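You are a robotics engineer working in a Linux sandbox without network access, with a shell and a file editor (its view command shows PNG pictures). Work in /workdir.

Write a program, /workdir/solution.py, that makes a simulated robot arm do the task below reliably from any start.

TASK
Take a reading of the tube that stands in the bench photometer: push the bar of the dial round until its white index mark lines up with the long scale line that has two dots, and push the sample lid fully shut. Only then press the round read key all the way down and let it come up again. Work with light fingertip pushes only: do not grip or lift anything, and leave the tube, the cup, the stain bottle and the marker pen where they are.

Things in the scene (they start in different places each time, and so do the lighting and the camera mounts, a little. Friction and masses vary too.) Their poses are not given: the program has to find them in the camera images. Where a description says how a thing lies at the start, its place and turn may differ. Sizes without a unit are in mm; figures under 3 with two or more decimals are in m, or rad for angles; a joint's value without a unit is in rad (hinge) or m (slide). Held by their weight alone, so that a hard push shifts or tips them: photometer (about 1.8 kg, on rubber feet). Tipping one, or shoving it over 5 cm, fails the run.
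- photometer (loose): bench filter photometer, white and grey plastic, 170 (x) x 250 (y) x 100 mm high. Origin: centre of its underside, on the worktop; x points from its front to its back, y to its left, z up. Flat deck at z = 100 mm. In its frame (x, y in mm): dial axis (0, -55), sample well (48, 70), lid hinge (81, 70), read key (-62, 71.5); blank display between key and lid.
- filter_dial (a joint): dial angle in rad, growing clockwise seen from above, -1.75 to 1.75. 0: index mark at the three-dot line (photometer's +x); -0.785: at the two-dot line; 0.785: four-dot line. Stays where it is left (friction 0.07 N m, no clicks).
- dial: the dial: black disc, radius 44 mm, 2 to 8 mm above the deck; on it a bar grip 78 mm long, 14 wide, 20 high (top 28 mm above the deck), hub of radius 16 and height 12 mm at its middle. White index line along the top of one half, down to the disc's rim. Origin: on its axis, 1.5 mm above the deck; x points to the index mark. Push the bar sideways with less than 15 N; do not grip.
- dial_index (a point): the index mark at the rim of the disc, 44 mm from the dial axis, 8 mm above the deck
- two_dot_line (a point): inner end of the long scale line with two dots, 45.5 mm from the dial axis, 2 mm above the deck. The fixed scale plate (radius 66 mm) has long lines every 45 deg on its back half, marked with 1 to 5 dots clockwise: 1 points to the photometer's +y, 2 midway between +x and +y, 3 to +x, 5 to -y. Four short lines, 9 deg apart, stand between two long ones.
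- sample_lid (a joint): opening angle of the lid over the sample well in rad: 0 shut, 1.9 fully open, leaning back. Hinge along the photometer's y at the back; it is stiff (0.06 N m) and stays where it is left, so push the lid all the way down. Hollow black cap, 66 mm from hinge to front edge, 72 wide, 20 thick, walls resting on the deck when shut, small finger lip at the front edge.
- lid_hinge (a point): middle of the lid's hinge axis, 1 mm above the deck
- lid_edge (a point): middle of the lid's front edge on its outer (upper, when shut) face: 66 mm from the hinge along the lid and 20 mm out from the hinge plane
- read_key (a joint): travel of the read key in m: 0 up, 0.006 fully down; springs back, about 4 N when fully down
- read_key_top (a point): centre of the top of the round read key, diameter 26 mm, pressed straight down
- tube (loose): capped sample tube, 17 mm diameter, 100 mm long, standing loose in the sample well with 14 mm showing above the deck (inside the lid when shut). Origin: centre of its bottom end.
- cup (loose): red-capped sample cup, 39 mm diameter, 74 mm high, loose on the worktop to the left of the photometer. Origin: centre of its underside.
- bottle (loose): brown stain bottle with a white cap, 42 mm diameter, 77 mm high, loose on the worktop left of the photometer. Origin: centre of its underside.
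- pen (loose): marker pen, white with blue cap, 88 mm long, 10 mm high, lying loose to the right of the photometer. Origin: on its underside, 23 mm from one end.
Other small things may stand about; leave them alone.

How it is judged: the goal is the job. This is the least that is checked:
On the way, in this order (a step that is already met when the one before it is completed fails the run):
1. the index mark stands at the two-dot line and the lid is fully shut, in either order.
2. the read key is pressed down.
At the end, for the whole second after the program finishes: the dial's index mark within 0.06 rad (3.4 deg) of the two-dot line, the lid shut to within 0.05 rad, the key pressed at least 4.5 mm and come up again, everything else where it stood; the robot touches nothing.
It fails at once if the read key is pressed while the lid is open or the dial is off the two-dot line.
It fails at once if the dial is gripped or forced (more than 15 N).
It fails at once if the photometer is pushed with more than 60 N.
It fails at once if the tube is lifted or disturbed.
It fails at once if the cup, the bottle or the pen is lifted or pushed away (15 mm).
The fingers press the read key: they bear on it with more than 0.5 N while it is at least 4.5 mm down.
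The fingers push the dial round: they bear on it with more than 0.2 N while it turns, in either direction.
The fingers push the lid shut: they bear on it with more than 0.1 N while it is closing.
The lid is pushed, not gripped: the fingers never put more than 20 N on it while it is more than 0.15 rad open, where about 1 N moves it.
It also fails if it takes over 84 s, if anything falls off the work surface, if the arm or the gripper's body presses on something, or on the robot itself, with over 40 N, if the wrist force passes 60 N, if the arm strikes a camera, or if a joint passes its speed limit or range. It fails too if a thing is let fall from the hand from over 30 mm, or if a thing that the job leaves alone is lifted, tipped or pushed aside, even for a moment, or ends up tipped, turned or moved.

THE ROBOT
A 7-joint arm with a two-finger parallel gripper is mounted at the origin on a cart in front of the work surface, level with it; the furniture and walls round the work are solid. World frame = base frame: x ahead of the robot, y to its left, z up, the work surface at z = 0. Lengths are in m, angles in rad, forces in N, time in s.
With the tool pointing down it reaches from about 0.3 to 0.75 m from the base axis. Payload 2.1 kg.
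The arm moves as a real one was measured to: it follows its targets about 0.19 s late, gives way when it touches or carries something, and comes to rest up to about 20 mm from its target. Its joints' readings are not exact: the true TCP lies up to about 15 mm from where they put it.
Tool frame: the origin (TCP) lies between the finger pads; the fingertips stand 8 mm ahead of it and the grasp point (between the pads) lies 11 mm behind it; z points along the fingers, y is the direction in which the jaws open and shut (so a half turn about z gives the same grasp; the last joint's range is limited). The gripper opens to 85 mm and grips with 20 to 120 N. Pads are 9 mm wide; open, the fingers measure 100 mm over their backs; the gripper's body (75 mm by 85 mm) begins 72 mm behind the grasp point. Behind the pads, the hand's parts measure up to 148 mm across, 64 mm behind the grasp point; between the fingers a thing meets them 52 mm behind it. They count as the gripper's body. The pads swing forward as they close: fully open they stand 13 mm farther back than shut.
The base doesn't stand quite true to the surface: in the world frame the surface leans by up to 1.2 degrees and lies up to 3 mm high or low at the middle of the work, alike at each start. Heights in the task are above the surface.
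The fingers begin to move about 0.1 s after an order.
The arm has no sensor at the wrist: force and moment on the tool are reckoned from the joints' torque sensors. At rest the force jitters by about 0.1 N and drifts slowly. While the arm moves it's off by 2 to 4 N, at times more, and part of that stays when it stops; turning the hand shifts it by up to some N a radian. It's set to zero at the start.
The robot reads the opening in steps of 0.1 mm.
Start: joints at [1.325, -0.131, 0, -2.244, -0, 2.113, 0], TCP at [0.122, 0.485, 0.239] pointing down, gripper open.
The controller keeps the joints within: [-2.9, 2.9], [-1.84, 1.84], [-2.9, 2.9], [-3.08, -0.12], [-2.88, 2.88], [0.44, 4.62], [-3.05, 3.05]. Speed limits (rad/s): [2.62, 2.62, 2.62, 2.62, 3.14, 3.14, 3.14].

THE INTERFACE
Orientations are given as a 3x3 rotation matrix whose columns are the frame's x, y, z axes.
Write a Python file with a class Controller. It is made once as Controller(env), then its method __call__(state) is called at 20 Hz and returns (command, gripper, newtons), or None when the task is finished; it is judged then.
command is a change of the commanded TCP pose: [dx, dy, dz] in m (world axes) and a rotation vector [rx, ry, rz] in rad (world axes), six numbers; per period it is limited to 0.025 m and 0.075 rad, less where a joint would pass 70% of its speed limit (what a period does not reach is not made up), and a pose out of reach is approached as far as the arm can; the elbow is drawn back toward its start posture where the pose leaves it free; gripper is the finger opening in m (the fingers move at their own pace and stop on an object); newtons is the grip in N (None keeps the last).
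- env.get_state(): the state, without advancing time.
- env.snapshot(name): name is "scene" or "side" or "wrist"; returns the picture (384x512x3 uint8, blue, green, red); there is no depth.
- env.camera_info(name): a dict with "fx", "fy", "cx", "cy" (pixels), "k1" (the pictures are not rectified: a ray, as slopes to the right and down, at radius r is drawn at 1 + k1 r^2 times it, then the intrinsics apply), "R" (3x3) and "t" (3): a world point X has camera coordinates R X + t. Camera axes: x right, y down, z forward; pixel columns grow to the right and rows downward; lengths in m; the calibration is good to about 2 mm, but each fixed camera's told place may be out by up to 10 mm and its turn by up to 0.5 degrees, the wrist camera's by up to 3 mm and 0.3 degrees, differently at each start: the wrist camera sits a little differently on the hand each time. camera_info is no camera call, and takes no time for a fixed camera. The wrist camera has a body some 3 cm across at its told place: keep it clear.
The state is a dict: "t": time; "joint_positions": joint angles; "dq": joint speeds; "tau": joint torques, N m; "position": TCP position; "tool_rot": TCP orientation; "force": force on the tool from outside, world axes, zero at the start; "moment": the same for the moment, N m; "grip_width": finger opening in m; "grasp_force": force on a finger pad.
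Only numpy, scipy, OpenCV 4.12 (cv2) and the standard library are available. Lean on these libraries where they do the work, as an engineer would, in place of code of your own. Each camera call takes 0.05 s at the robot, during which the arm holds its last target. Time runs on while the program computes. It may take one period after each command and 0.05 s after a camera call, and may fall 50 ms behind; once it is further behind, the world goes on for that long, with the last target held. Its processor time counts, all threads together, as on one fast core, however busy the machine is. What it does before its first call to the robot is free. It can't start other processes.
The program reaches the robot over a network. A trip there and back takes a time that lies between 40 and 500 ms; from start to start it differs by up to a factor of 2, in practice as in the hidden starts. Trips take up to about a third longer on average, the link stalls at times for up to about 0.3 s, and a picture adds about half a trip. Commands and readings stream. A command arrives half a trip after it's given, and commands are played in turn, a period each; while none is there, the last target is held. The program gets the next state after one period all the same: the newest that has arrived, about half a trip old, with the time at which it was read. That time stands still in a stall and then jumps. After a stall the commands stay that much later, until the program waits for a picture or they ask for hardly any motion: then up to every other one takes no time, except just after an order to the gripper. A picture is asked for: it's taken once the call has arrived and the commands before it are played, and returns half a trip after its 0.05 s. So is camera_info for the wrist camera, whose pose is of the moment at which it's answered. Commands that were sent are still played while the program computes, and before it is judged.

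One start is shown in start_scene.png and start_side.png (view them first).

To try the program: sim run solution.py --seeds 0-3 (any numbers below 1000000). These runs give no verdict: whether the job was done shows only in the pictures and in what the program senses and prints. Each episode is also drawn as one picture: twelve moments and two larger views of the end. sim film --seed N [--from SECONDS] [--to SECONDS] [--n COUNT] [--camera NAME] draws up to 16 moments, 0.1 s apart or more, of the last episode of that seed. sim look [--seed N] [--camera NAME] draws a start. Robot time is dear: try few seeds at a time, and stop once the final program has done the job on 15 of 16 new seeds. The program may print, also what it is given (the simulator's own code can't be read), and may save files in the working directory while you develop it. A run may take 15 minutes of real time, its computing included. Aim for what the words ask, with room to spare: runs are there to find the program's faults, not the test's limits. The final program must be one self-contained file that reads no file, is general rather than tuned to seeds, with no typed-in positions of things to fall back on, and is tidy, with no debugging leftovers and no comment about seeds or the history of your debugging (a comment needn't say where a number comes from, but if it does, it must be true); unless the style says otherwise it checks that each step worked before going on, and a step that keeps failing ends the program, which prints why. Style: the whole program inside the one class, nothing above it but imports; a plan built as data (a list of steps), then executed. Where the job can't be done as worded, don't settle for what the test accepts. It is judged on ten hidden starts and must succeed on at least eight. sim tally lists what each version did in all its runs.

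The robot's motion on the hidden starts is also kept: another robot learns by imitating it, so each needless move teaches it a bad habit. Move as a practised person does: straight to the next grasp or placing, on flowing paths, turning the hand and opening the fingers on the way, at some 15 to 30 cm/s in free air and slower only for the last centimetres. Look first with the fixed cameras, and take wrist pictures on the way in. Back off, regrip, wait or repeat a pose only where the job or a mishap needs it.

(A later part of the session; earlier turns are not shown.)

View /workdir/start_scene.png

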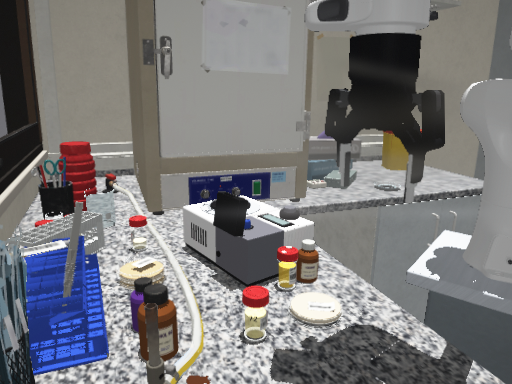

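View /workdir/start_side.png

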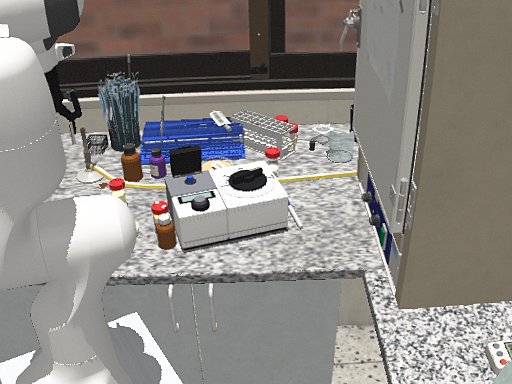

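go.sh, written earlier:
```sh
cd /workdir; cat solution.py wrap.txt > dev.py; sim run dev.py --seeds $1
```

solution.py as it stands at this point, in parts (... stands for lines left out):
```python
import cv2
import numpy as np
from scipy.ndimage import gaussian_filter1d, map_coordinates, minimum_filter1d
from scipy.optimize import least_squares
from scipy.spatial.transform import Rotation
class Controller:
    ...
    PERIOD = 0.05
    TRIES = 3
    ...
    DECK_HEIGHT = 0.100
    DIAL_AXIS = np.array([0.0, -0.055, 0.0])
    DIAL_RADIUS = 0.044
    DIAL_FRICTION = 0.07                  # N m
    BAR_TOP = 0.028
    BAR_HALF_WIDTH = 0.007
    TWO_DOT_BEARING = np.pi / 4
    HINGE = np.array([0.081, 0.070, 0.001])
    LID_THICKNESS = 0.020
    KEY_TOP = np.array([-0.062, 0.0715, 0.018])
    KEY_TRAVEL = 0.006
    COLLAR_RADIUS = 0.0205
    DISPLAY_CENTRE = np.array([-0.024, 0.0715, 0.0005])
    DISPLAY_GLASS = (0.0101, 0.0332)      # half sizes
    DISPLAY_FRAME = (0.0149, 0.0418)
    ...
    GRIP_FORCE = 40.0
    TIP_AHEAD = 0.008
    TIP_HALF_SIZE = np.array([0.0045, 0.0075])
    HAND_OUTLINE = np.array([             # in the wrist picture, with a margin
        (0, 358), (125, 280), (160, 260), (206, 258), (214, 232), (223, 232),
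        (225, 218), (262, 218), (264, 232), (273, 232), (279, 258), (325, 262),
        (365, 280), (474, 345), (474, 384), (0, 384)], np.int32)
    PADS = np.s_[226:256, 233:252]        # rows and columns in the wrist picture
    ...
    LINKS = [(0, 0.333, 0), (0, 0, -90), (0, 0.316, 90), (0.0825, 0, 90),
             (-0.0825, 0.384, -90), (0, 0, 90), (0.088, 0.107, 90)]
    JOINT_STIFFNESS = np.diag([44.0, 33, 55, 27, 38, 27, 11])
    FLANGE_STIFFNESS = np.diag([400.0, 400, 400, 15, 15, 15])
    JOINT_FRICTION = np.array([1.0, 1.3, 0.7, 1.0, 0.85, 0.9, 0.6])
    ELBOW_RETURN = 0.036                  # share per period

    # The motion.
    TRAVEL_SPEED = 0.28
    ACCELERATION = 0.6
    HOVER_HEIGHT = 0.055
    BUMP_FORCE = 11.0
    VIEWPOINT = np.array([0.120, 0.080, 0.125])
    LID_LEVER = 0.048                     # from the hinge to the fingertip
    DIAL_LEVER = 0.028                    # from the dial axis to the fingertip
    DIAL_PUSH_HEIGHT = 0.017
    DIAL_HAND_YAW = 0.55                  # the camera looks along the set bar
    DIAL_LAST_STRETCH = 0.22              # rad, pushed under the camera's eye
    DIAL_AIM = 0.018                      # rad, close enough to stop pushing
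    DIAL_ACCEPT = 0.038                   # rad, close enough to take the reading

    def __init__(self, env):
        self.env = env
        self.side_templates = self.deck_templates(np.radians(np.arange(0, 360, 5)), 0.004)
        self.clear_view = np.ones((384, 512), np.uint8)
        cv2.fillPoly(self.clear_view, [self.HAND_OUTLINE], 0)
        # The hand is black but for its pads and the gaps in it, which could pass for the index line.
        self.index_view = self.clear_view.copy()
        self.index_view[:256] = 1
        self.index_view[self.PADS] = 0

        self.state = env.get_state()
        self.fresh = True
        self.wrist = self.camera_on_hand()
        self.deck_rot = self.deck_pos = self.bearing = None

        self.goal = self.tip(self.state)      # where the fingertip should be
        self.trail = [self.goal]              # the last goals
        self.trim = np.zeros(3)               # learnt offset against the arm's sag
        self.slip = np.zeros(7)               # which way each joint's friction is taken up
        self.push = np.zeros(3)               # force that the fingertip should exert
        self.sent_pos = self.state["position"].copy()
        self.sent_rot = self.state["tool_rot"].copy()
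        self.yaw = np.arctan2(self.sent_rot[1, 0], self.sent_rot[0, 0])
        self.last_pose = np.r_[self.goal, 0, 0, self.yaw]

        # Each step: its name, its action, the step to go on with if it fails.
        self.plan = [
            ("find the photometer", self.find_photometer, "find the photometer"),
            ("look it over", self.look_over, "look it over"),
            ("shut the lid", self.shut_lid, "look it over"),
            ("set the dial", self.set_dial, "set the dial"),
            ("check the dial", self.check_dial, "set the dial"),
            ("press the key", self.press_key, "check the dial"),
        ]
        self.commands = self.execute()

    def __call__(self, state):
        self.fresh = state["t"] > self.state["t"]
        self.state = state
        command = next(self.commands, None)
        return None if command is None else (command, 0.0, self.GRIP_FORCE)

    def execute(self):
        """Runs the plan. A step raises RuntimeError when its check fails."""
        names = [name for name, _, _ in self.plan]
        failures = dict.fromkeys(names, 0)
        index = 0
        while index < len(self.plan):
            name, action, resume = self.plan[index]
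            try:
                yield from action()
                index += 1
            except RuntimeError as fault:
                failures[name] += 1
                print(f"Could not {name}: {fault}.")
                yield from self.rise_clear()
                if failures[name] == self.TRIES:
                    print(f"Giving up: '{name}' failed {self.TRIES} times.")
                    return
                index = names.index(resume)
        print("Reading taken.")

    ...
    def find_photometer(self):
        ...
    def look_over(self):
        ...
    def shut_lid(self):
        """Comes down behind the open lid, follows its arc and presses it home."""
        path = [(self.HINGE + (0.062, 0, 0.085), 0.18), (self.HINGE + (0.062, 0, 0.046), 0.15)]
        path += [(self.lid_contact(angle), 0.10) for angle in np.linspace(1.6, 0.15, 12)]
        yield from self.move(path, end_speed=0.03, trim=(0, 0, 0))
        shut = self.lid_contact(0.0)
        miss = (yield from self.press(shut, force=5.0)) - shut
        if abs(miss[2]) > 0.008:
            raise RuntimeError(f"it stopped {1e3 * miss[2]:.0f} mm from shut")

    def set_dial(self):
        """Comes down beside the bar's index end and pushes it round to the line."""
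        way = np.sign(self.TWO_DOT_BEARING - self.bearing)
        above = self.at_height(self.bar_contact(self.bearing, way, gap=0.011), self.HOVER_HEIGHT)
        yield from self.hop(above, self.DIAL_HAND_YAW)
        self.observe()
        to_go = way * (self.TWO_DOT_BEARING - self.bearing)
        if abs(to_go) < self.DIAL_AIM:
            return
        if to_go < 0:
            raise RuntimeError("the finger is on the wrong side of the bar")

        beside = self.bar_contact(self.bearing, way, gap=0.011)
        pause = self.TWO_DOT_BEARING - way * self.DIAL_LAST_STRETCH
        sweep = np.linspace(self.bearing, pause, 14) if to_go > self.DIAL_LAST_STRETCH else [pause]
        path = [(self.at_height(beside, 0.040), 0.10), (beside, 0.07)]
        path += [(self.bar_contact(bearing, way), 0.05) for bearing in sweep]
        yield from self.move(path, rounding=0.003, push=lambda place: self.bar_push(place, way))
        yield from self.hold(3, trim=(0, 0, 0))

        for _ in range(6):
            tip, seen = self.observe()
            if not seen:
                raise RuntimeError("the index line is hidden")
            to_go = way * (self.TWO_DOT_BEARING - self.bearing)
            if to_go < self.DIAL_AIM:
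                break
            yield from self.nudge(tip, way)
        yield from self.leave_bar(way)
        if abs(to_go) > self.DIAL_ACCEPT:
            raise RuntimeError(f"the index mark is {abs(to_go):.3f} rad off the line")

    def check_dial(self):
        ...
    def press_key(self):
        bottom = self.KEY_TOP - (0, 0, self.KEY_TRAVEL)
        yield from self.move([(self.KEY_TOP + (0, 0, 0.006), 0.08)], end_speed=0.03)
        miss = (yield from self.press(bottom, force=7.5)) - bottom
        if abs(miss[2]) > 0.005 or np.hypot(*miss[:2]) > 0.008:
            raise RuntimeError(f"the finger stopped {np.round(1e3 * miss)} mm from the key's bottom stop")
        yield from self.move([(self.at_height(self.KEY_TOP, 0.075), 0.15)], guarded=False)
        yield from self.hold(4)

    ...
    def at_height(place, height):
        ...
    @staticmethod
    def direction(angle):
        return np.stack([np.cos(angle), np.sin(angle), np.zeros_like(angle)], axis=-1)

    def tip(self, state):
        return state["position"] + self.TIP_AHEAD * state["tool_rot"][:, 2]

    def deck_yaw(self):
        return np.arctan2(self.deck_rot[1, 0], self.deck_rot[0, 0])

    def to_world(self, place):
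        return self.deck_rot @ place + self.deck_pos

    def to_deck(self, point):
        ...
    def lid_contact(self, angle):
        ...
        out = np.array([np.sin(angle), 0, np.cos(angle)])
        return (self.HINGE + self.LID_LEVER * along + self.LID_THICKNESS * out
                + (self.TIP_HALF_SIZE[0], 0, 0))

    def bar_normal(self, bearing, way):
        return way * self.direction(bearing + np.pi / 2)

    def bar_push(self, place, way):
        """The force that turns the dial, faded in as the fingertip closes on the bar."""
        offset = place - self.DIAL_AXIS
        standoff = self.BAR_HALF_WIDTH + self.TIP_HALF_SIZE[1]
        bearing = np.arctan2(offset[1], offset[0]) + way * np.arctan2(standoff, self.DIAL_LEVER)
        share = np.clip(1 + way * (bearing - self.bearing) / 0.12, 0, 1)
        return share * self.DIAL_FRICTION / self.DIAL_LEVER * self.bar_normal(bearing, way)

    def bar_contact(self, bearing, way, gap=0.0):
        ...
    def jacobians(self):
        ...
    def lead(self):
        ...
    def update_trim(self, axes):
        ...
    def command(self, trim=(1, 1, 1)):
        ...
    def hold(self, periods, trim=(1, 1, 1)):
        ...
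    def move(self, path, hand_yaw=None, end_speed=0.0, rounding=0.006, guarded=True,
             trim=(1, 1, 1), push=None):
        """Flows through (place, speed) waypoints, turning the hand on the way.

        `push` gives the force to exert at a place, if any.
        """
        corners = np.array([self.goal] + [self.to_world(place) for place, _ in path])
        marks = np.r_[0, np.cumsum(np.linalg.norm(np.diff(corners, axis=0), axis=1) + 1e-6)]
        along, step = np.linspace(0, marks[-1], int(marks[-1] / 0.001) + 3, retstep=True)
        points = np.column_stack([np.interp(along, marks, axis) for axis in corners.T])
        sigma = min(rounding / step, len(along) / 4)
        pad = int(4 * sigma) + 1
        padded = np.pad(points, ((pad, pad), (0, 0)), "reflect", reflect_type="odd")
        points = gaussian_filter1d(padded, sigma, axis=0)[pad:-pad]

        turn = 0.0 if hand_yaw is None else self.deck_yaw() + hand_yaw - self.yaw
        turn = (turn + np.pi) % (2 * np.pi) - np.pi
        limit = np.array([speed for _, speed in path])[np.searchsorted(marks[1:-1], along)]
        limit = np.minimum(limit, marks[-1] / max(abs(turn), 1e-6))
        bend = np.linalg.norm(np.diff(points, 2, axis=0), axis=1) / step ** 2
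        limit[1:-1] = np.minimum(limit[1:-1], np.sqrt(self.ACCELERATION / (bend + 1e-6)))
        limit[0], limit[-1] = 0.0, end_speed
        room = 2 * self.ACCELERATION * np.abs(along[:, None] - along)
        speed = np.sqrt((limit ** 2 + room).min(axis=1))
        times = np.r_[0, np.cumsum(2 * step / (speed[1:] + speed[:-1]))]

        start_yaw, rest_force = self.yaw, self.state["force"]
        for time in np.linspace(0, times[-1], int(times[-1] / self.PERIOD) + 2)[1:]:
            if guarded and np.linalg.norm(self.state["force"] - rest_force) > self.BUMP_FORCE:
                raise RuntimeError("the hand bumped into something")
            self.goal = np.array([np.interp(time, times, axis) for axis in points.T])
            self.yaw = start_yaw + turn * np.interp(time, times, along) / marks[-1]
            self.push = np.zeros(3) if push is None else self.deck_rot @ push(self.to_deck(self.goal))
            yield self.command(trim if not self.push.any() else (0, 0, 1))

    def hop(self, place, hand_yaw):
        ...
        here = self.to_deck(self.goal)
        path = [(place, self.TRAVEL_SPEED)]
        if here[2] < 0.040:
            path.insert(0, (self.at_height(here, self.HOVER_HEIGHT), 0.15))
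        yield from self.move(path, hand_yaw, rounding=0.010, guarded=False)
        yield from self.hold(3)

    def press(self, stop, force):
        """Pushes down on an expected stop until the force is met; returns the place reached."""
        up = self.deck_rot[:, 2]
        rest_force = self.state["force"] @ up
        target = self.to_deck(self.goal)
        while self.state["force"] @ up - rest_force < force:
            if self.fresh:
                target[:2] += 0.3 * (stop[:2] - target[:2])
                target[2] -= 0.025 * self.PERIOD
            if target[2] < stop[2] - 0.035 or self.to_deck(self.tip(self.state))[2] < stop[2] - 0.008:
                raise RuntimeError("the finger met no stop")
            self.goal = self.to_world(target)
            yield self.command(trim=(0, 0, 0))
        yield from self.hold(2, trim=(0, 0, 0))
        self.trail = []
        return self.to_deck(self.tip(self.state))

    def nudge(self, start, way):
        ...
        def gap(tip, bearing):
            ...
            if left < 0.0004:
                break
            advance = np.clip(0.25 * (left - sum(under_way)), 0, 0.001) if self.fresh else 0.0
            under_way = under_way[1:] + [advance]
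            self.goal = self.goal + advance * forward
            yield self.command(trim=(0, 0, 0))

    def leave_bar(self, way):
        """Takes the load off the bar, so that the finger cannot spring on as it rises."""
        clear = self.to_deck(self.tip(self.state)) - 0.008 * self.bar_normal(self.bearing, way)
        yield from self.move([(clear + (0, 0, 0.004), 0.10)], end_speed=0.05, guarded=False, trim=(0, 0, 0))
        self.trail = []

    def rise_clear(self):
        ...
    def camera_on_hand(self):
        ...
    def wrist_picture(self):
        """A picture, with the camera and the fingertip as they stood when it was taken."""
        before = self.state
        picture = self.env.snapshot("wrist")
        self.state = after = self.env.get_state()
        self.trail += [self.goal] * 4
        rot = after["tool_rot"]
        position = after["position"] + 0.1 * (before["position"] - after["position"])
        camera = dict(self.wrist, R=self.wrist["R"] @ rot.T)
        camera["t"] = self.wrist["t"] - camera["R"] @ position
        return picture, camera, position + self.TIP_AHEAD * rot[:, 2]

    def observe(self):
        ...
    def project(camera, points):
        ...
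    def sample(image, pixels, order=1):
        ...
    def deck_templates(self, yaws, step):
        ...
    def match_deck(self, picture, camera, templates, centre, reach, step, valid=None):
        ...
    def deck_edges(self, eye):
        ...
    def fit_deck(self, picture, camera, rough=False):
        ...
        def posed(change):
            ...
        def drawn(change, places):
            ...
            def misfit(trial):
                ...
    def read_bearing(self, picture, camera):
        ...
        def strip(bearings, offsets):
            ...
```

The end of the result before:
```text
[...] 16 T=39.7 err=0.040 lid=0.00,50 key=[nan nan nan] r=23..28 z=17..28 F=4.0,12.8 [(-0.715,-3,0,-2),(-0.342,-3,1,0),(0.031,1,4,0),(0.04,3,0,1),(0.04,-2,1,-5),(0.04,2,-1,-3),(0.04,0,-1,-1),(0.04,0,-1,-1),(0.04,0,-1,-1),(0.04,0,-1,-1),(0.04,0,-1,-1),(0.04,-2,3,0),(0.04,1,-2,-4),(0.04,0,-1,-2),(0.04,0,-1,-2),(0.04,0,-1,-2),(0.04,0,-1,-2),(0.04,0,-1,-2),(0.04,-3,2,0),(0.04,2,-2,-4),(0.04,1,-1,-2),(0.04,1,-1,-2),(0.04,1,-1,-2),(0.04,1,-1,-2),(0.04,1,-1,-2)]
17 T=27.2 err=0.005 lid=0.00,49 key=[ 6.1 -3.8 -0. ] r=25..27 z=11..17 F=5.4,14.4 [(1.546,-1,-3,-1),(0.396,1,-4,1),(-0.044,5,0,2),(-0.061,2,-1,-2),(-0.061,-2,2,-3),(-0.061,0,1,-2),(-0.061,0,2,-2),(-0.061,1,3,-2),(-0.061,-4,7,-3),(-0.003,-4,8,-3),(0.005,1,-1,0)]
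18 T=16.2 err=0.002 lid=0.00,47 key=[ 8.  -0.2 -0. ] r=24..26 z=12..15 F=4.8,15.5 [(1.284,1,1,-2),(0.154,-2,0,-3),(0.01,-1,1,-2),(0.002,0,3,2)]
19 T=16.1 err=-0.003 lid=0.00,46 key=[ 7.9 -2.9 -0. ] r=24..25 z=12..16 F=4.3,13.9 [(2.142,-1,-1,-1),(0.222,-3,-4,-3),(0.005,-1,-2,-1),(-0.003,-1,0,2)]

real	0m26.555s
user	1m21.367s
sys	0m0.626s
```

```bash
cd /workdir; export OMP_NUM_THREADS=1 OPENBLAS_NUM_THREADS=1; python3 sur.py 12 | sed -n 20,135p
```

```text
2.23 [120.  80. 125.] [108.4  87.1 122.9] [ 0.7  0.3 -0.2] [0. 0. 0.] 0.015 1.85
2.56 [134.5  77.7 124.3] [131.8  78.1 122.7] [ 0.7  0.3 -0.1] [0. 0. 0.] 0.015 1.85
2.66 [135.8  76.5 118.6] [132.2  78.3 123.3] [ 0.7  0.3 -0.1] [0. 0. 0.] 0.015 1.85
2.76 [138.3  74.2 107.2] [132.2  78.4 122.9] [ 0.7  0.3 -0.1] [0. 0. 0.] 0.015 1.85
2.86 [141.8  71.1  90.7] [133.   78.4 119.9] [ 0.7  0.3 -0.1] [0. 0. 0.] 0.015 1.85
2.96 [143.   70.   75.5] [135.3  77.  111.4] [ 0.7  0.3 -0.1] [0. 0. 0.] 0.015 1.85
3.06 [143.   70.   60.7] [138.   74.5  97.1] [ 0.7  0.3 -0.1] [0. 0. 0.] 0.015 1.85
3.16 [141.7  70.   51.1] [140.1  72.2  79.5] [ 0.7  0.3 -0.1] [0. 0. 0.] 0.015 1.85
3.26 [136.8  70.   47.8] [141.1  70.9  62.2] [ 0.7  0.3 -0.1] [0. 0. 0.] 0.015 1.85
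3.36 [127.4  70.   47.6] [140.2  70.5  49. ] [ 0.7  0.3 -0.1] [0. 0. 0.] 0.015 1.85
3.46 [117.4  70.   48. ] [137.2  70.6  42.1] [ 0.7  0.3 -0.1] [0. 0. 0.] 0.015 1.85
3.56 [107.5  70.   49. ] [132.2  70.3  39.4] [ 0.7  0.3 -0.1] [0. 0. 0.] 0.015 1.85
3.66 [97.9 70.  51.1] [124.4  69.7  39.8] [ 0.7  0.3 -0.1] [0. 0. 0.] 0.015 1.85
3.76 [88.  70.  52.5] [116.3  69.1  42.4] [ 0.7  0.3 -0.1] [ 3.3 -0.   0.5] 0.015 1.79
3.86 [78.1 70.  52.1] [109.9  69.   46.6] [ 0.7  0.3 -0.1] [ 3.  -0.  -0.2] 0.015 1.65
3.96 [68.5 70.  49.7] [101.7  69.3  49.7] [ 0.7  0.3 -0.1] [3.1 0.  0.6] 0.015 1.48
4.06 [59.5 70.  45.6] [92.9 69.4 51.5] [ 0.7  0.3 -0.1] [ 3.1 -0.   1.5] 0.015 1.3
4.16 [51.5 70.  39.8] [83.6 69.3 51.5] [ 0.7  0.3 -0.1] [2.8 0.  2.7] 0.015 1.12
4.26 [44.7 70.  32.7] [74.2 69.1 49.8] [ 0.7  0.3 -0.1] [ 2.1 -0.   3.9] 0.015 0.93
4.36 [41.  70.  27.9] [64.8 69.  46.2] [ 0.7  0.3 -0.1] [ 1.2 -0.   4.8] 0.015 0.73
4.46 [39.2 70.  25.4] [55.7 69.  40.8] [ 0.7  0.3 -0.1] [0.5 0.  4.5] 0.015 0.53
4.56 [38.3 70.  22.9] [48.3 69.4 34.7] [ 0.7  0.3 -0.1] [0.7 0.  3. ] 0.015 0.34
4.66 [37.9 70.  20.4] [43.9 70.  29.1] [ 0.7  0.3 -0.1] [0.4 0.  2.5] 0.015 0.2
4.76 [37.7 70.  17.9] [41.1 70.8 25.1] [ 0.7  0.3 -0.1] [0.8 0.  1.7] 0.015 0.11
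4.86 [37.6 70.  15.4] [39.7 71.5 22.4] [ 0.7  0.3 -0.1] [ 0.8 -0.   1.4] 0.015 0.05
4.96 [37.5 70.  12.9] [38.8 71.9 20.2] [ 0.7  0.3 -0.1] [ 0.5 -0.   1.5] 0.015 0.0
5.06 [37.5 70.  10.4] [39.2 71.7 19.5] [ 0.7  0.3 -0.1] [-0.5  0.   5.4] 0.015 0
5.16 [37.5 70.   7.9] [39.1 71.2 19.5] [ 0.7  0.3 -0.1] [-0.5  0.   5.6] 0.015 0
5.26 [37.5 70.   5.4] [39.2 70.8 19.2] [ 0.7  0.3 -0.1] [-0.8  0.   7.2] 0.015 0
5.36 [37.5 70.   2.9] [39.4 70.5 19. ] [ 0.7  0.3 -0.1] [-1.2 -0.   8.6] 0.015 0
5.46 [37.5 70.   0.4] [39.5 70.2 18.8] [ 0.7  0.3 -0.1] [-1.6 -0.  10. ] 0.015 0
5.56 [37.5 70.  -0.8] [39.7 69.9 18.5] [ 0.7  0.3 -0.1] [-2.  -0.  11.4] 0.015 0
5.66 [37.5 70.   0. ] [39.8 69.5 18.3] [ 0.7  0.3 -0.1] [-2.4 -0.  12.8] 0.015 0
5.76 [37.5 70.   5.7] [39.8 69.2 18.3] [ 0.7  0.3 -0.1] [-2.5  0.  13. ] 0.015 0
5.86 [37.5 70.  17.1] [39.8 69.2 18.3] [ 0.7  0.3 -0.1] [-2.4  0.  12.9] 0.015 0
5.96 [37.5 70.  31.7] [39.2 69.7 19.5] [ 0.7  0.3 -0.1] [-0.8 -0.   5.6] 0.015 0
6.06 [37.4 69.  44.9] [38. 71. 21.] [ 0.7  0.3 -0.1] [0. 0. 0.] 0.015 0
6.16 [37.2 65.2 51.8] [37.1 72.  25.2] [ 0.7  0.3 -0.1] [0. 0. 0.] 0.015 0
6.26 [36.7 56.3 54.6] [37.5 71.4 34.5] [ 0.7  0.3 -0.1] [0. 0. 0.] 0.015 0
6.36 [35.7 39.7 55. ] [37.7 68.2 44.7] [ 0.7  0.3 -0.1] [0. 0. 0.] 0.015 0
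6.46 [34.3 17.  55. ] [37.2 60.2 51.2] [ 0.7  0.3 -0.1] [0. 0. 0.] 0.015 0
6.56 [ 32.7 -10.   55. ] [35.  45.6 54.3] [0.7 0.3 0.2] [0. 0. 0.] 0.015 0
6.66 [ 31.1 -35.6  55. ] [31.3 24.5 56. ] [0.7 0.3 0.4] [0. 0. 0.] 0.015 0
6.76 [ 29.9 -55.7  55. ] [27.5 -1.6 56.9] [0.8 0.3 0.3] [0. 0. 0.] 0.015 0
6.86 [ 29. -70.  55.] [ 24.4 -28.6  57.1] [0.9 0.3 0.2] [0. 0. 0.] 0.015 0
6.96 [ 28.5 -78.5  55. ] [ 22.4 -51.4  56.4] [ 1.   0.3 -0.1] [0. 0. 0.] 0.015 0
7.06 [ 28.3 -81.4  55. ] [ 21.9 -67.7  55.1] [ 1.1  0.3 -0.2] [0. 0. 0.] 0.015 0
7.16 [ 28.3 -81.4  55. ] [ 22.7 -77.3  53.8] [ 1.2  0.3 -0.3] [0. 0. 0.] 0.015 0
7.49 [ 28.3 -80.8  53.7] [ 26.3 -80.   52.4] [ 1.4  0.3 -0. ] [0. 0. 0.] 0.015 0
7.59 [ 28.3 -81.   48.3] [ 26.4 -80.1  52.6] [1.6 0.3 0.4] [0. 0. 0.] 0.015 0
7.69 [ 28.3 -81.3  39.7] [ 26.4 -80.   52.3] [1.8 0.2 0.7] [0. 0. 0.] 0.015 0
7.79 [ 28.3 -81.4  32.9] [ 26.7 -80.   49.8] [2.1 0.1 0.7] [0. 0. 0.] 0.015 0
7.89 [ 28.3 -81.4  26.1] [ 27.1 -79.9  43.5] [2.3 0.  0.7] [0. 0. 0.] 0.015 0
7.99 [ 28.3 -81.   19.8] [ 27.3 -79.7  35.5] [ 2.4 -0.1  0.7] [0. 0. 0.] 0.015 0
8.09 [ 28.3 -78.3  17.3] [ 27.6 -79.7  27.4] [ 2.5 -0.2  0.8] [0. 0. 0.] 0.015 0
8.19 [ 28.3 -73.7  17. ] [ 27.7 -79.5  20.3] [ 2.5 -0.3  0.8] [0. 0. 0.] 0.015 0
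8.29 [ 29.1 -69.1  17. ] [ 27.5 -77.6  16.1] [ 2.5 -0.3  0.7] [0. 0. 0.] 0.015 0
8.39 [ 30.4 -64.5  17. ] [ 28.3 -72.9  14.2] [ 2.5 -0.3  0.8] [0. 0. 0.] 0.015 0
8.49 [ 31.4 -59.8  17. ] [ 30.2 -66.4  13. ] [ 2.5 -0.3  1.2] [ 0.  -3.7  0. ] 0.067 0
8.59 [ 31.6 -55.   17. ] [ 31.4 -63.7  13. ] [ 2.5 -0.3  1.9] [ 0.1 -3.2  0. ] 0.157 0
8.69 [ 31.4 -52.3  17. ] [ 31.9 -61.4  13.5] [ 2.5 -0.3  2.6] [ 0.6 -3.3  0. ] 0.23 0
8.79 [ 31.4 -52.3  17. ] [ 32.5 -58.2  14.4] [ 2.5 -0.3  2.6] [ 0.9 -3.3  0. ] 0.324 0
9.12 [ 31.1 -52.   17.4] [ 32.8 -54.5  17. ] [ 2.5 -0.3  2.6] [ 1.6 -2.5  0. ] 0.449 0
9.22 [ 30.  -50.3  17.4] [ 32.8 -54.5  17. ] [ 2.5 -0.3  2.6] [ 1.6 -2.5  0. ] 0.449 0
9.32 [ 28.8 -48.7  17.4] [ 32.7 -54.2  16.7] [ 2.5 -0.3  2.6] [ 1.8 -2.6  0. ] 0.459 0
9.42 [ 27.9 -47.2  17.4] [ 32.6 -53.1  16.4] [ 2.5 -0.3  2.6] [ 2.1 -2.6  0. ] 0.49 0
9.52 [ 27.5 -46.6  17.4] [ 32.4 -51.5  16.4] [ 2.5 -0.3  2.6] [ 2.4 -2.5  0. ] 0.537 0
9.62 [ 27.2 -46.2  17.4] [ 32.2 -49.9  16.7] [ 2.5 -0.3  2.6] [ 2.9 -2.3  0. ] 0.592 0
9.72 [ 26.8 -45.7  17.4] [ 32.1 -48.7  17.1] [ 2.5 -0.3  2.6] [ 3.  -2.1  0. ] 0.639 0
9.82 [ 26.4 -45.   17.4] [ 32.  -47.6  17.4] [ 2.5 -0.3  2.6] [ 3. -2.  0.] 0.676 0
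9.92 [ 26.  -44.4  17.4] [ 31.9 -46.7  17.4] [ 2.5 -0.3  2.6] [ 3.1 -1.8  0. ] 0.71 0
10.02 [ 25.8 -44.2  17.4] [ 31.7 -45.8  17.3] [ 2.5 -0.3  2.6] [ 3.2 -1.7  0. ] 0.743 0
10.12 [ 25.7 -44.1  17.4] [ 31.5 -44.9  17.3] [ 2.5 -0.3  2.6] [ 3.2 -1.6  0. ] 0.774 0
10.22 [ 25.7 -44.1  17.4] [ 31.3 -44.2  17.3] [ 2.5 -0.3  2.6] [ 3.2 -1.5  0. ] 0.801 0
10.32 [ 25.7 -44.1  17.4] [ 31.2 -43.7  17.3] [ 2.5 -0.3  2.6] [ 3.2 -1.4  0. ] 0.819 0
10.42 [ 25.7 -44.   17.4] [ 31.1 -43.3  17.3] [ 2.5 -0.3  2.6] [ 3.2 -1.4  0. ] 0.83 0
10.75 [ 27.5 -44.8  18.1] [ 30.5 -42.8  17. ] [ 2.5 -0.3  2.6] [ 3.1 -1.3  0. ] 0.849 0
10.85 [ 33.9 -47.3  20.2] [ 30.6 -42.9  17.1] [ 2.5 -0.3  2.6] [ 2.4 -0.7  0. ] 0.849 0
Could not set the dial: the index mark is 0.055 rad off the line.
10.95 [ 30.6 -42.9  17.9] [ 31.1 -43.1  17.8] [ 2.5 -0.3  2.6] [0. 0. 0.] 0.849 0
11.05 [ 30.6 -42.9  23. ] [ 32.2 -43.5  20.4] [ 2.5 -0.3  2.6] [0. 0. 0.] 0.849 0
11.15 [ 30.6 -42.9  33.2] [ 32.5 -43.4  20.8] [ 2.5 -0.3  2.6] [0. 0. 0.] 0.849 0
11.25 [ 30.6 -42.9  44.4] [ 31.9 -42.8  21.7] [ 2.5 -0.3  2.6] [0. 0. 0.] 0.849 0
11.35 [ 30.6 -42.9  52.3] [ 31.8 -42.6  27.3] [ 2.5 -0.3  2.6] [0. 0. 0.] 0.849 0
11.45 [ 30.6 -42.9  55. ] [ 32.2 -42.6  37.4] [ 2.5 -0.3  2.6] [0. 0. 0.] 0.849 0
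11.55 [ 30.6 -42.9  55. ] [ 32.4 -42.7  48.1] [ 2.5 -0.3  2.6] [0. 0. 0.] 0.849 0
11.65 [ 30.6 -42.9  55. ] [ 32.3 -42.6  55. ] [ 2.4 -0.3  2.6] [0. 0. 0.] 0.849 0
11.75 [ 30.  -42.3  55. ] [ 32.2 -42.6  57.4] [ 2.3 -0.3  2.6] [0. 0. 0.] 0.849 0
11.85 [ 25.9 -38.9  55. ] [ 32.2 -42.6  57.4] [ 2.1 -0.3  2.3] [0. 0. 0.] 0.849 0
11.95 [ 17.5 -32.   55. ] [ 31.9 -42.4  57.1] [ 1.9 -0.4  1.8] [0. 0. 0.] 0.849 0
12.05 [  7.3 -23.5  55. ] [ 29.5 -40.2  54.8] [ 1.8 -0.4  1.4] [0. 0. 0.] 0.849 0
12.15 [  1.1 -18.2  55. ] [ 24.2 -34.6  51.6] [ 1.7 -0.5  1.3] [0. 0. 0.] 0.849 0
12.25 [ -1.1 -16.5  55. ] [ 16.2 -27.   49.9] [ 1.6 -0.6  1.8] [0. 0. 0.] 0.849 0
12.35 [ -1.1 -16.5  55. ] [  8.3 -20.6  50.4] [ 1.5 -0.7  2.5] [0. 0. 0.] 0.849 0
12.68 [ -1.1 -16.4  53.9] [ -0.8 -15.2  55.4] [ 1.4 -0.9  2.9] [0. 0. 0.] 0.849 0
12.78 [ -1.2 -16.4  48.7] [ -0.9 -15.1  55.2] [ 1.4 -1.   2.8] [0. 0. 0.] 0.849 0
12.88 [ -1.4 -16.5  39.9] [ -1.  -15.1  54.4] [ 1.3 -1.1  2.7] [0. 0. 0.] 0.849 0
12.98 [ -1.4 -16.5  33.3] [ -1.3 -15.   51.6] [ 1.3 -1.3  2.7] [0. 0. 0.] 0.849 0
13.08 [ -1.4 -16.5  26.7] [ -1.9 -14.8  45.5] [ 1.3 -1.4  2.7] [0. 0. 0.] 0.849 0
13.18 [ -1.3 -16.7  20.3] [ -2.2 -14.7  37.8] [ 1.4 -1.6  2.7] [0. 0. 0.] 0.849 0
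13.28 [ -0.2 -18.8  17.4] [ -2.2 -14.7  30.1] [ 1.4 -1.7  2.7] [0. 0. 0.] 0.849 0
13.38 [  1.4 -22.2  17. ] [ -1.9 -15.1  23.3] [ 1.5 -1.9  2.7] [0. 0. 0.] 0.849 0
13.48 [  1.7 -22.9  17. ] [ -2.5 -16.3  18.6] [ 1.5 -1.9  2.7] [0. 0. 0.] 0.849 0
13.58 [  1.7 -22.9  17. ] [ -1.7 -19.4  17.3] [ 1.5 -1.9  2.7] [0. 0. 0.] 0.849 0
13.91 [  2.3 -24.1  17.5] [  0.4 -23.2  18.8] [ 1.5 -1.9  2.7] [0. 0. 0.] 0.849 0
14.01 [  2.8 -24.6  17.5] [  0.5 -23.2  18.9] [ 1.5 -1.9  2.7] [0. 0. 0.] 0.849 0
14.11 [  3.  -24.8  17.5] [  0.9 -23.4  19.2] [ 1.5 -1.9  2.7] [0. 0. 0.] 0.849 0
14.21 [  3.1 -24.8  17.5] [  1.4 -23.7  19.4] [ 1.5 -1.9  2.7] [0. 0. 0.] 0.849 0
14.31 [  3.1 -24.9  17.5] [  1.8 -23.9  19.3] [ 1.5 -1.9  2.7] [0. 0. 0.] 0.849 0
14.41 [  3.3 -25.   17.5] [  2.  -24.   19.2] [ 1.5 -1.9  2.7] [0. 0. 0.] 0.849 0
14.51 [  3.5 -25.2  17.5] [  2.2 -24.1  19.1] [ 1.5 -1.9  2.7] [0. 0. 0.] 0.849 0
14.61 [  3.6 -25.3  17.5] [  2.3 -24.1  19.1] [ 1.5 -1.9  2.7] [0. 0. 0.] 0.849 0
14.71 [  3.7 -25.4  17.5] [  2.5 -24.2  19.1] [ 1.5 -1.9  2.7] [0. 0. 0.] 0.849 0
14.81 [  3.7 -25.4  17.5] [  2.7 -24.3  19.2] [ 1.5 -1.9  2.7] [0. 0. 0.] 0.849 0
14.91 [  3.7 -25.4  17.5] [  2.8 -24.4  19.2] [ 1.5 -1.9  2.7] [0. 0. 0.] 0.849 0
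15.24 [  4.3 -26.   17.5] [  3.1 -24.7  19.1] [ 1.5 -1.9  2.7] [0. 0. 0.] 0.849 0
```

```bash
cd /workdir; cat > ed.py <<'E'
s=open('solution.py').read()
def rep(a,b,new):
    global s
    i=s.index(a);j=s.index(b,i);s=s[:i]+new+s[j:]
def sub(a,b):
    global s
    assert a in s,a
    s=s.replace(a,b)
def save(): open('solution.py','w').write(s)
E
python3 - <<'E'
from ed import *
rep('    def press(','    def leave_bar','''    def press(self, stop, force, rest_force):
        """Pushes down until the finger stands still under the force; returns the place reached."""
        up = self.deck_rot[:, 2]
        load = 0.0
        while True:
            felt = (self.state["force"] - rest_force) @ up
            if felt > force and self.velocity() @ up > -0.002:
                break
            if load > force + 8 or self.to_deck(self.tip(self.state))[2] < stop[2] - 0.010:
                raise RuntimeError("the finger met no stop")
            to_stop = self.to_world(stop) - self.goal
            distance = np.linalg.norm(to_stop)
            if distance > 1e-4:
                self.goal = self.goal + to_stop * min(1.0, self.TOUCH_SPEED * self.PERIOD / distance)
            elif self.fresh:
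                load += np.clip(2.5 * (force - felt), 4, 14) * self.PERIOD
            self.push = -load * up
            yield self.command(trim=(0, 0, 0))
        self.trail = []
        return self.to_deck(self.tip(self.state))

    def nudge(self, start, way, touching):
        """Creeps on until the bar is at the line; `start` is the fingertip when last seen."""
        def gap(tip, bearing):
            return (self.bar_contact(bearing, way) - self.to_deck(tip)) @ self.bar_normal(bearing, way)

        if touching:
            self.finger_offset = way * gap(start, self.bearing)
        touch = 0.003 if self.finger_offset is None else way * self.finger_offset
        touch = min(touch, gap(start, self.bearing))
        normal = self.deck_rot @ self.bar_normal(self.TWO_DOT_BEARING, way)
        for _ in range(100):
            left = gap(self.tip(self.state), self.TWO_DOT_BEARING) - touch
            left -= self.REACTION_TIME * max(self.velocity() @ normal, 0)
            if left < 0:
                break
            forward = self.deck_rot @ self.bar_course(self.TWO_DOT_BEARING - way * left / self.DIAL_LEVER, way)
            if self.fresh:
                self.goal = self.goal + np.clip(1.3 * left, 0.003, 0.012) * self.PERIOD * forward
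            yield self.command(trim=(0, 0, 0))
        # Easing off stops the bar where it is.
        self.goal = self.goal - 0.002 * normal
        self.last_pose[:3] = self.goal
        yield from self.hold(2, trim=(0, 0, 0))

''')
sub('''    def deck_yaw(self):''','''    def velocity(self):
        (then, start), (now, end) = self.readings[0], self.readings[-1]
        return (end - start) / max(now - then, self.PERIOD)

    def deck_yaw(self):''')
sub('''        self.state = state
''','''        self.state = state
        if self.fresh:
            self.readings = self.readings[-3:] + [(state["t"], self.tip(state))]
''')
sub('''        self.fresh = True
''','''        self.fresh = True                     # False while the link stalls
        self.readings = [(self.state["t"], self.tip(self.state))]
''')
sub('''self.bearing = None
''','''self.bearing = None
        self.finger_offset = None             # sideways error of the fingertip, learnt on the bar
''')
sub('''        self.trail += [self.goal] * 4
''','''        self.readings = [(after["t"], self.tip(after))]
        self.trail += [self.goal] * 4
''')
sub('''    BUMP_FORCE''','''    TOUCH_SPEED = 0.035
    REACTION_TIME = 0.28                  # from a reading to the arm's answer to it
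    BUMP_FORCE''')
sub("DIAL_PUSH_HEIGHT = 0.017","DIAL_PUSH_HEIGHT = 0.019")
sub("DIAL_LAST_STRETCH = 0.22 ","DIAL_LAST_STRETCH = 0.20 ")
sub("DIAL_AIM = 0.018","DIAL_AIM = 0.022")
sub('''    def bar_push(''','''    def bar_course(self, bearing, way):
        """The direction in which the touched spot of the bar moves."""
        return self.bar_normal(bearing + -way * np.arctan2(self.BAR_HALF_WIDTH, self.DIAL_LEVER), way)

    def bar_push(''')
sub("bearing + -way","bearing - way")
sub("self.DIAL_LEVER * self.bar_normal(bearing, way)\n","self.DIAL_LEVER * self.bar_course(bearing, way)\n")
sub('''        yield from self.move(path, end_speed=0.03, trim=(0, 0, 0))''','''        rest_force = self.state["force"]
        yield from self.move(path, end_speed=self.TOUCH_SPEED, trim=(0, 0, 0))''')
sub("self.press(shut, force=5.0)","self.press(shut, 6.0, rest_force)")
sub('''        yield from self.move([(self.KEY_TOP + (0, 0, 0.006), 0.08)], end_speed=0.03)''','''        rest_force = self.state["force"]
        yield from self.move([(self.KEY_TOP + (0, 0, 0.004), 0.08)], end_speed=self.TOUCH_SPEED)''')
sub("self.press(bottom, force=7.5)","self.press(bottom, 7.5, rest_force)")
sub('''        for _ in range(6):
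            tip, seen = self.observe()
''','''        for _ in range(6):
            last_bearing = self.bearing
            tip, seen = self.observe()
''')
sub("self.nudge(tip, way)","self.nudge(tip, way, touching=way * (self.bearing - last_bearing) > 0.03)")
save()
E
export OMP_NUM_THREADS=1 OPENBLAS_NUM_THREADS=1; time python3 sur.py | grep -v "Reading taken"
```

```text
Could not set the dial: the index mark is 0.047 rad off the line.
Could not set the dial: the index mark is 0.047 rad off the line.
0 T=26.5 err=0.009 lid=0.00,48 key=[-0.8 -1.6 -0. ] r=24..32 z=16..28 F=4.1,8.5 [(-0.715,-4,2,-1),(-0.338,-2,2,-1),(0.049,4,1,0),(0.049,-2,0,-3),(0.049,-1,-1,-3),(0.049,-4,1,0),(0.049,-4,1,-1),(0.049,-4,1,-1),(0.009,0,-6,1),(0.009,-2,0,2)]
1 T=16.5 err=0.002 lid=0.00,49 key=[-2.9 -1.2 -0. ] r=25..27 z=18..21 F=4.8,8.1 [(1.837,-2,1,-1),(0.372,0,-5,-2),(0.002,1,-2,-2),(0.002,2,-1,2)]
2 T=16.2 err=-0.031 lid=0.00,50 key=[ 1.3 -0.7 -0. ] r=26..27 z=16..20 F=4.7,8.2 [(1.468,-1,-2,-4),(0.308,0,-3,0),(-0.031,1,1,1),(-0.031,1,1,3)]
3 T=15.2 err=-0.013 lid=0.00,48 key=[ 3.6 -1.6 -0. ] r=31..32 z=14..18 F=3.4,8.4 [(0.728,-1,1,-4),(0.296,2,-1,1),(-0.013,1,4,1),(-0.013,0,0,3)]
4 T=16.0 err=-0.024 lid=0.00,49 key=[-1.3  0.9 -0.1] r=27..28 z=16..20 F=3.5,8.3 [(0.777,0,1,-4),(0.238,1,-1,0),(-0.024,1,3,0),(-0.024,1,1,3)]
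5 T=16.4 err=-0.021 lid=0.00,47 key=[ 0.6 -2.9 -0. ] r=27..28 z=16..19 F=3.8,8.3 [(1.851,-2,0,-2),(0.319,-1,-2,-3),(-0.021,0,1,-2),(-0.021,0,-2,2)]
6 T=16.0 err=0.001 lid=0.00,45 key=[ 1.7 -1.  -0. ] r=26..29 z=19..21 F=3.8,8.3 [(2.09,-1,-1,-2),(0.292,0,-1,0),(0.001,0,3,1),(0.001,-1,1,3)]
7 T=15.9 err=-0.003 lid=0.00,46 key=[ 0.6  3.4 -0. ] r=22..26 z=14..18 F=3.8,8.3 [(2.029,-1,-1,-2),(0.196,-2,-3,-3),(-0.003,-2,0,-1),(-0.003,1,1,3)]
8 T=15.9 err=0.028 lid=0.00,45 key=[-1.5  2.  -0. ] r=32..32 z=21..24 F=3.5,8.2 [(-0.715,4,-2,-2),(-0.375,-3,3,1),(0.028,2,3,1),(0.028,1,1,1)]
9 T=15.6 err=-0.012 lid=0.00,49 key=[ 0.5  1.1 -0. ] r=27..27 z=17..20 F=4.5,8.3 [(1.033,-2,1,-4),(0.255,0,-2,1),(-0.011,0,2,1),(-0.012,0,1,3)]
10 T=14.9 err=-0.014 lid=0.00,47 key=[-0.7  0.4 -0. ] r=27..28 z=15..19 F=4.4,8.3 [(0.92,-3,0,-4),(0.262,1,-3,1),(-0.014,0,1,1),(-0.014,0,0,3)]
11 T=16.4 err=-0.009 lid=0.00,50 key=[ 1.4  2.  -0. ] r=25..27 z=19..22 F=4.0,8.1 [(1.958,0,-5,-3),(0.266,-2,-3,0),(-0.009,-2,0,1),(-0.009,1,1,3)]
12 T=26.1 err=0.008 lid=0.00,48 key=[-3.2 -2.1 -0. ] r=24..29 z=16..22 F=4.1,8.2 [(0.771,-4,1,-2),(0.339,2,-2,-2),(-0.042,2,1,-1),(-0.042,3,0,-2),(-0.042,-3,2,0),(-0.042,0,-1,2),(-0.027,-8,3,-1),(0.008,-8,2,-1),(0.008,1,-1,1)]
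13 T=15.8 err=0.001 lid=0.00,47 key=[ 0.6  0.4 -0. ] r=28..28 z=15..17 F=3.9,8.2 [(1.043,-1,-1,-2),(0.27,-1,-2,-1),(0.001,-1,1,-1),(0.001,-1,0,2)]
14 T=15.8 err=0.007 lid=0.00,46 key=[ 3.7 -0.9 -0. ] r=33..34 z=17..21 F=3.5,8.3 [(0.859,0,-3,-3),(0.367,3,-2,1),(0.007,3,3,1),(0.007,2,-1,3)]
15 T=15.1 err=-0.008 lid=0.00,47 key=[ 0.2  2.2 -0. ] r=28..29 z=14..19 F=4.0,8.1 [(0.832,-1,2,-4),(0.271,1,-3,-1),(-0.008,1,1,0),(-0.008,1,1,3)]
16 T=15.5 err=0.013 lid=0.00,50 key=[-0. -1. -0.] r=29..30 z=19..20 F=3.9,8.4 [(-0.715,-3,0,-2),(-0.322,-3,2,0),(0.013,2,1,0),(0.013,3,0,1)]
17 T=16.6 err=-0.034 lid=0.00,49 key=[ 0.5 -2.8 -0. ] r=27..28 z=16..18 F=5.2,8.5 [(1.546,-1,-3,-1),(0.37,2,-3,0),(-0.034,2,1,1),(-0.034,1,-1,2)]
18 T=15.9 err=0.011 lid=0.00,47 key=[-0.4  1.3 -0. ] r=25..27 z=15..17 F=4.4,8.2 [(1.284,1,2,-2),(0.131,-1,1,-3),(0.011,-2,3,-2),(0.011,0,3,2)]
19 T=16.1 err=0.004 lid=0.00,45 key=[ 0.3  1.2 -0. ] r=25..26 z=14..19 F=4.1,8.3 [(2.142,-1,-1,-1),(0.202,-3,-3,-3),(0.005,-3,-1,-2),(0.004,0,0,2)]

real	0m17.501s
user	0m59.237s
sys	0m0.326s
```

```bash
cd /workdir; python3 - <<'E'
from ed import *
sub('''        normal = self.deck_rot @ self.bar_normal(self.TWO_DOT_BEARING, way)
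''','''        # Falling short is quickly mended, overshooting is not.
        aim = self.TWO_DOT_BEARING + 0.04 * (self.bearing - self.TWO_DOT_BEARING)
        normal = self.deck_rot @ self.bar_normal(aim, way)
''')
sub("gap(self.tip(self.state), self.TWO_DOT_BEARING)","gap(self.tip(self.state), aim)")
sub("self.bar_course(self.TWO_DOT_BEARING - way","self.bar_course(aim - way")
save()
E
sed -i 's/def press(s,stop,force)/def press(s,stop,*a)/; s/super().press(stop,force)/super().press(stop,*a)/' wrap.txt; bash go.sh 1-2
```

```text
seed 1: ran (19.21 s, 0.17 s of it while the program computed)
  peaks (forces smoothed over 0.04 s; joint_speed as a share of its limit): {'wrist_N': 6.02, 'joint_speed': 0.37}
  printed:
    0.05 == find the photometer
    0.31 == look it over
      2.61 deck [560.  237.  108.4] [-0.004 -0.02   1.174] tip [ 93.7  97.1 112. ] togo 1.912
    2.61 == shut the lid
      press [-0.3 -2.7 -1.3] F [1.3 0.1 5.4]
    5.67 == set the dial
      7.40 deck [556.6 235.  105.8] [-0.009 -0.013  1.178] tip [ -9.8 -92.9  53.3] togo None
      9.67 deck [554.9 234.4 106. ] [-0.003 -0.009  1.176] tip [ 30.6 -55.9  18.6] togo 0.357
      12.19 deck [555.7 234.4 106.3] [-0.005 -0.009  1.175] tip [ 27.7 -46.5  18.4] togo 0.028
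      13.47 deck [555.6 234.6 106. ] [-0.003 -0.007  1.176] tip [ 27.3 -45.8  18.9] togo -0.003
    13.68 == check the dial
      15.35 deck [554.4 235.8 109.7] [-0.004 -0.012  1.175] tip [-59.8  69.9  48.5] togo 0.0
    15.35 == press the key
      press [-0.3  0.6  1.2] F [-0.4  0.7  7.4]
    Reading taken.
    log 4 end 17.8
seed 2: ran (18.9 s, 0.12 s of it while the program computed)
  peaks (forces smoothed over 0.04 s; joint_speed as a share of its limit): {'wrist_N': 6.15, 'joint_speed': 0.37}
  printed:
    0.18 == find the photometer
    0.44 == look it over
      2.86 deck [567.8 224.  106.7] [ 0.01  -0.026  1.024] tip [122.6  94.7 110.7] togo 1.306
    2.86 == shut the lid
      press [-0.9 -3.6 -1. ] F [ 0.1 -2.   6.5]
    5.78 == set the dial
      7.54 deck [563.7 220.7 105. ] [-1.00e-03 -4.00e-03  1.03e+00] tip [ 12.1 -93.4  52.2] togo 1.284
      9.50 deck [561.4 220.9 104.9] [-1.00e-03 -4.00e-03  1.03e+00] tip [ 30.4 -56.6  17.3] togo 0.286
      11.79 deck [562.3 220.4 105.1] [ 0.002 -0.004  1.029] tip [ 28.5 -49.3  17.4] togo 0.048
      13.14 deck [562.2 220.6 104.9] [ 0.    -0.003  1.029] tip [ 28.1 -48.4  17.7] togo -0.004
    13.40 == check the dial
      15.11 deck [561.  221.3 108.5] [ 0.013 -0.028  1.028] tip [-58.5  71.4  48.5] togo -0.013
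    15.11 == press the key
      press [0.  1.3 2.2] F [-1.4  1.   7.7]
    Reading taken.
    log 5 end 17.4083
seed 1 drawn, picture: /workdir/pics/film_6_1.png
seed 2 drawn, picture: /workdir/pics/film_6_2.png
2 run
```

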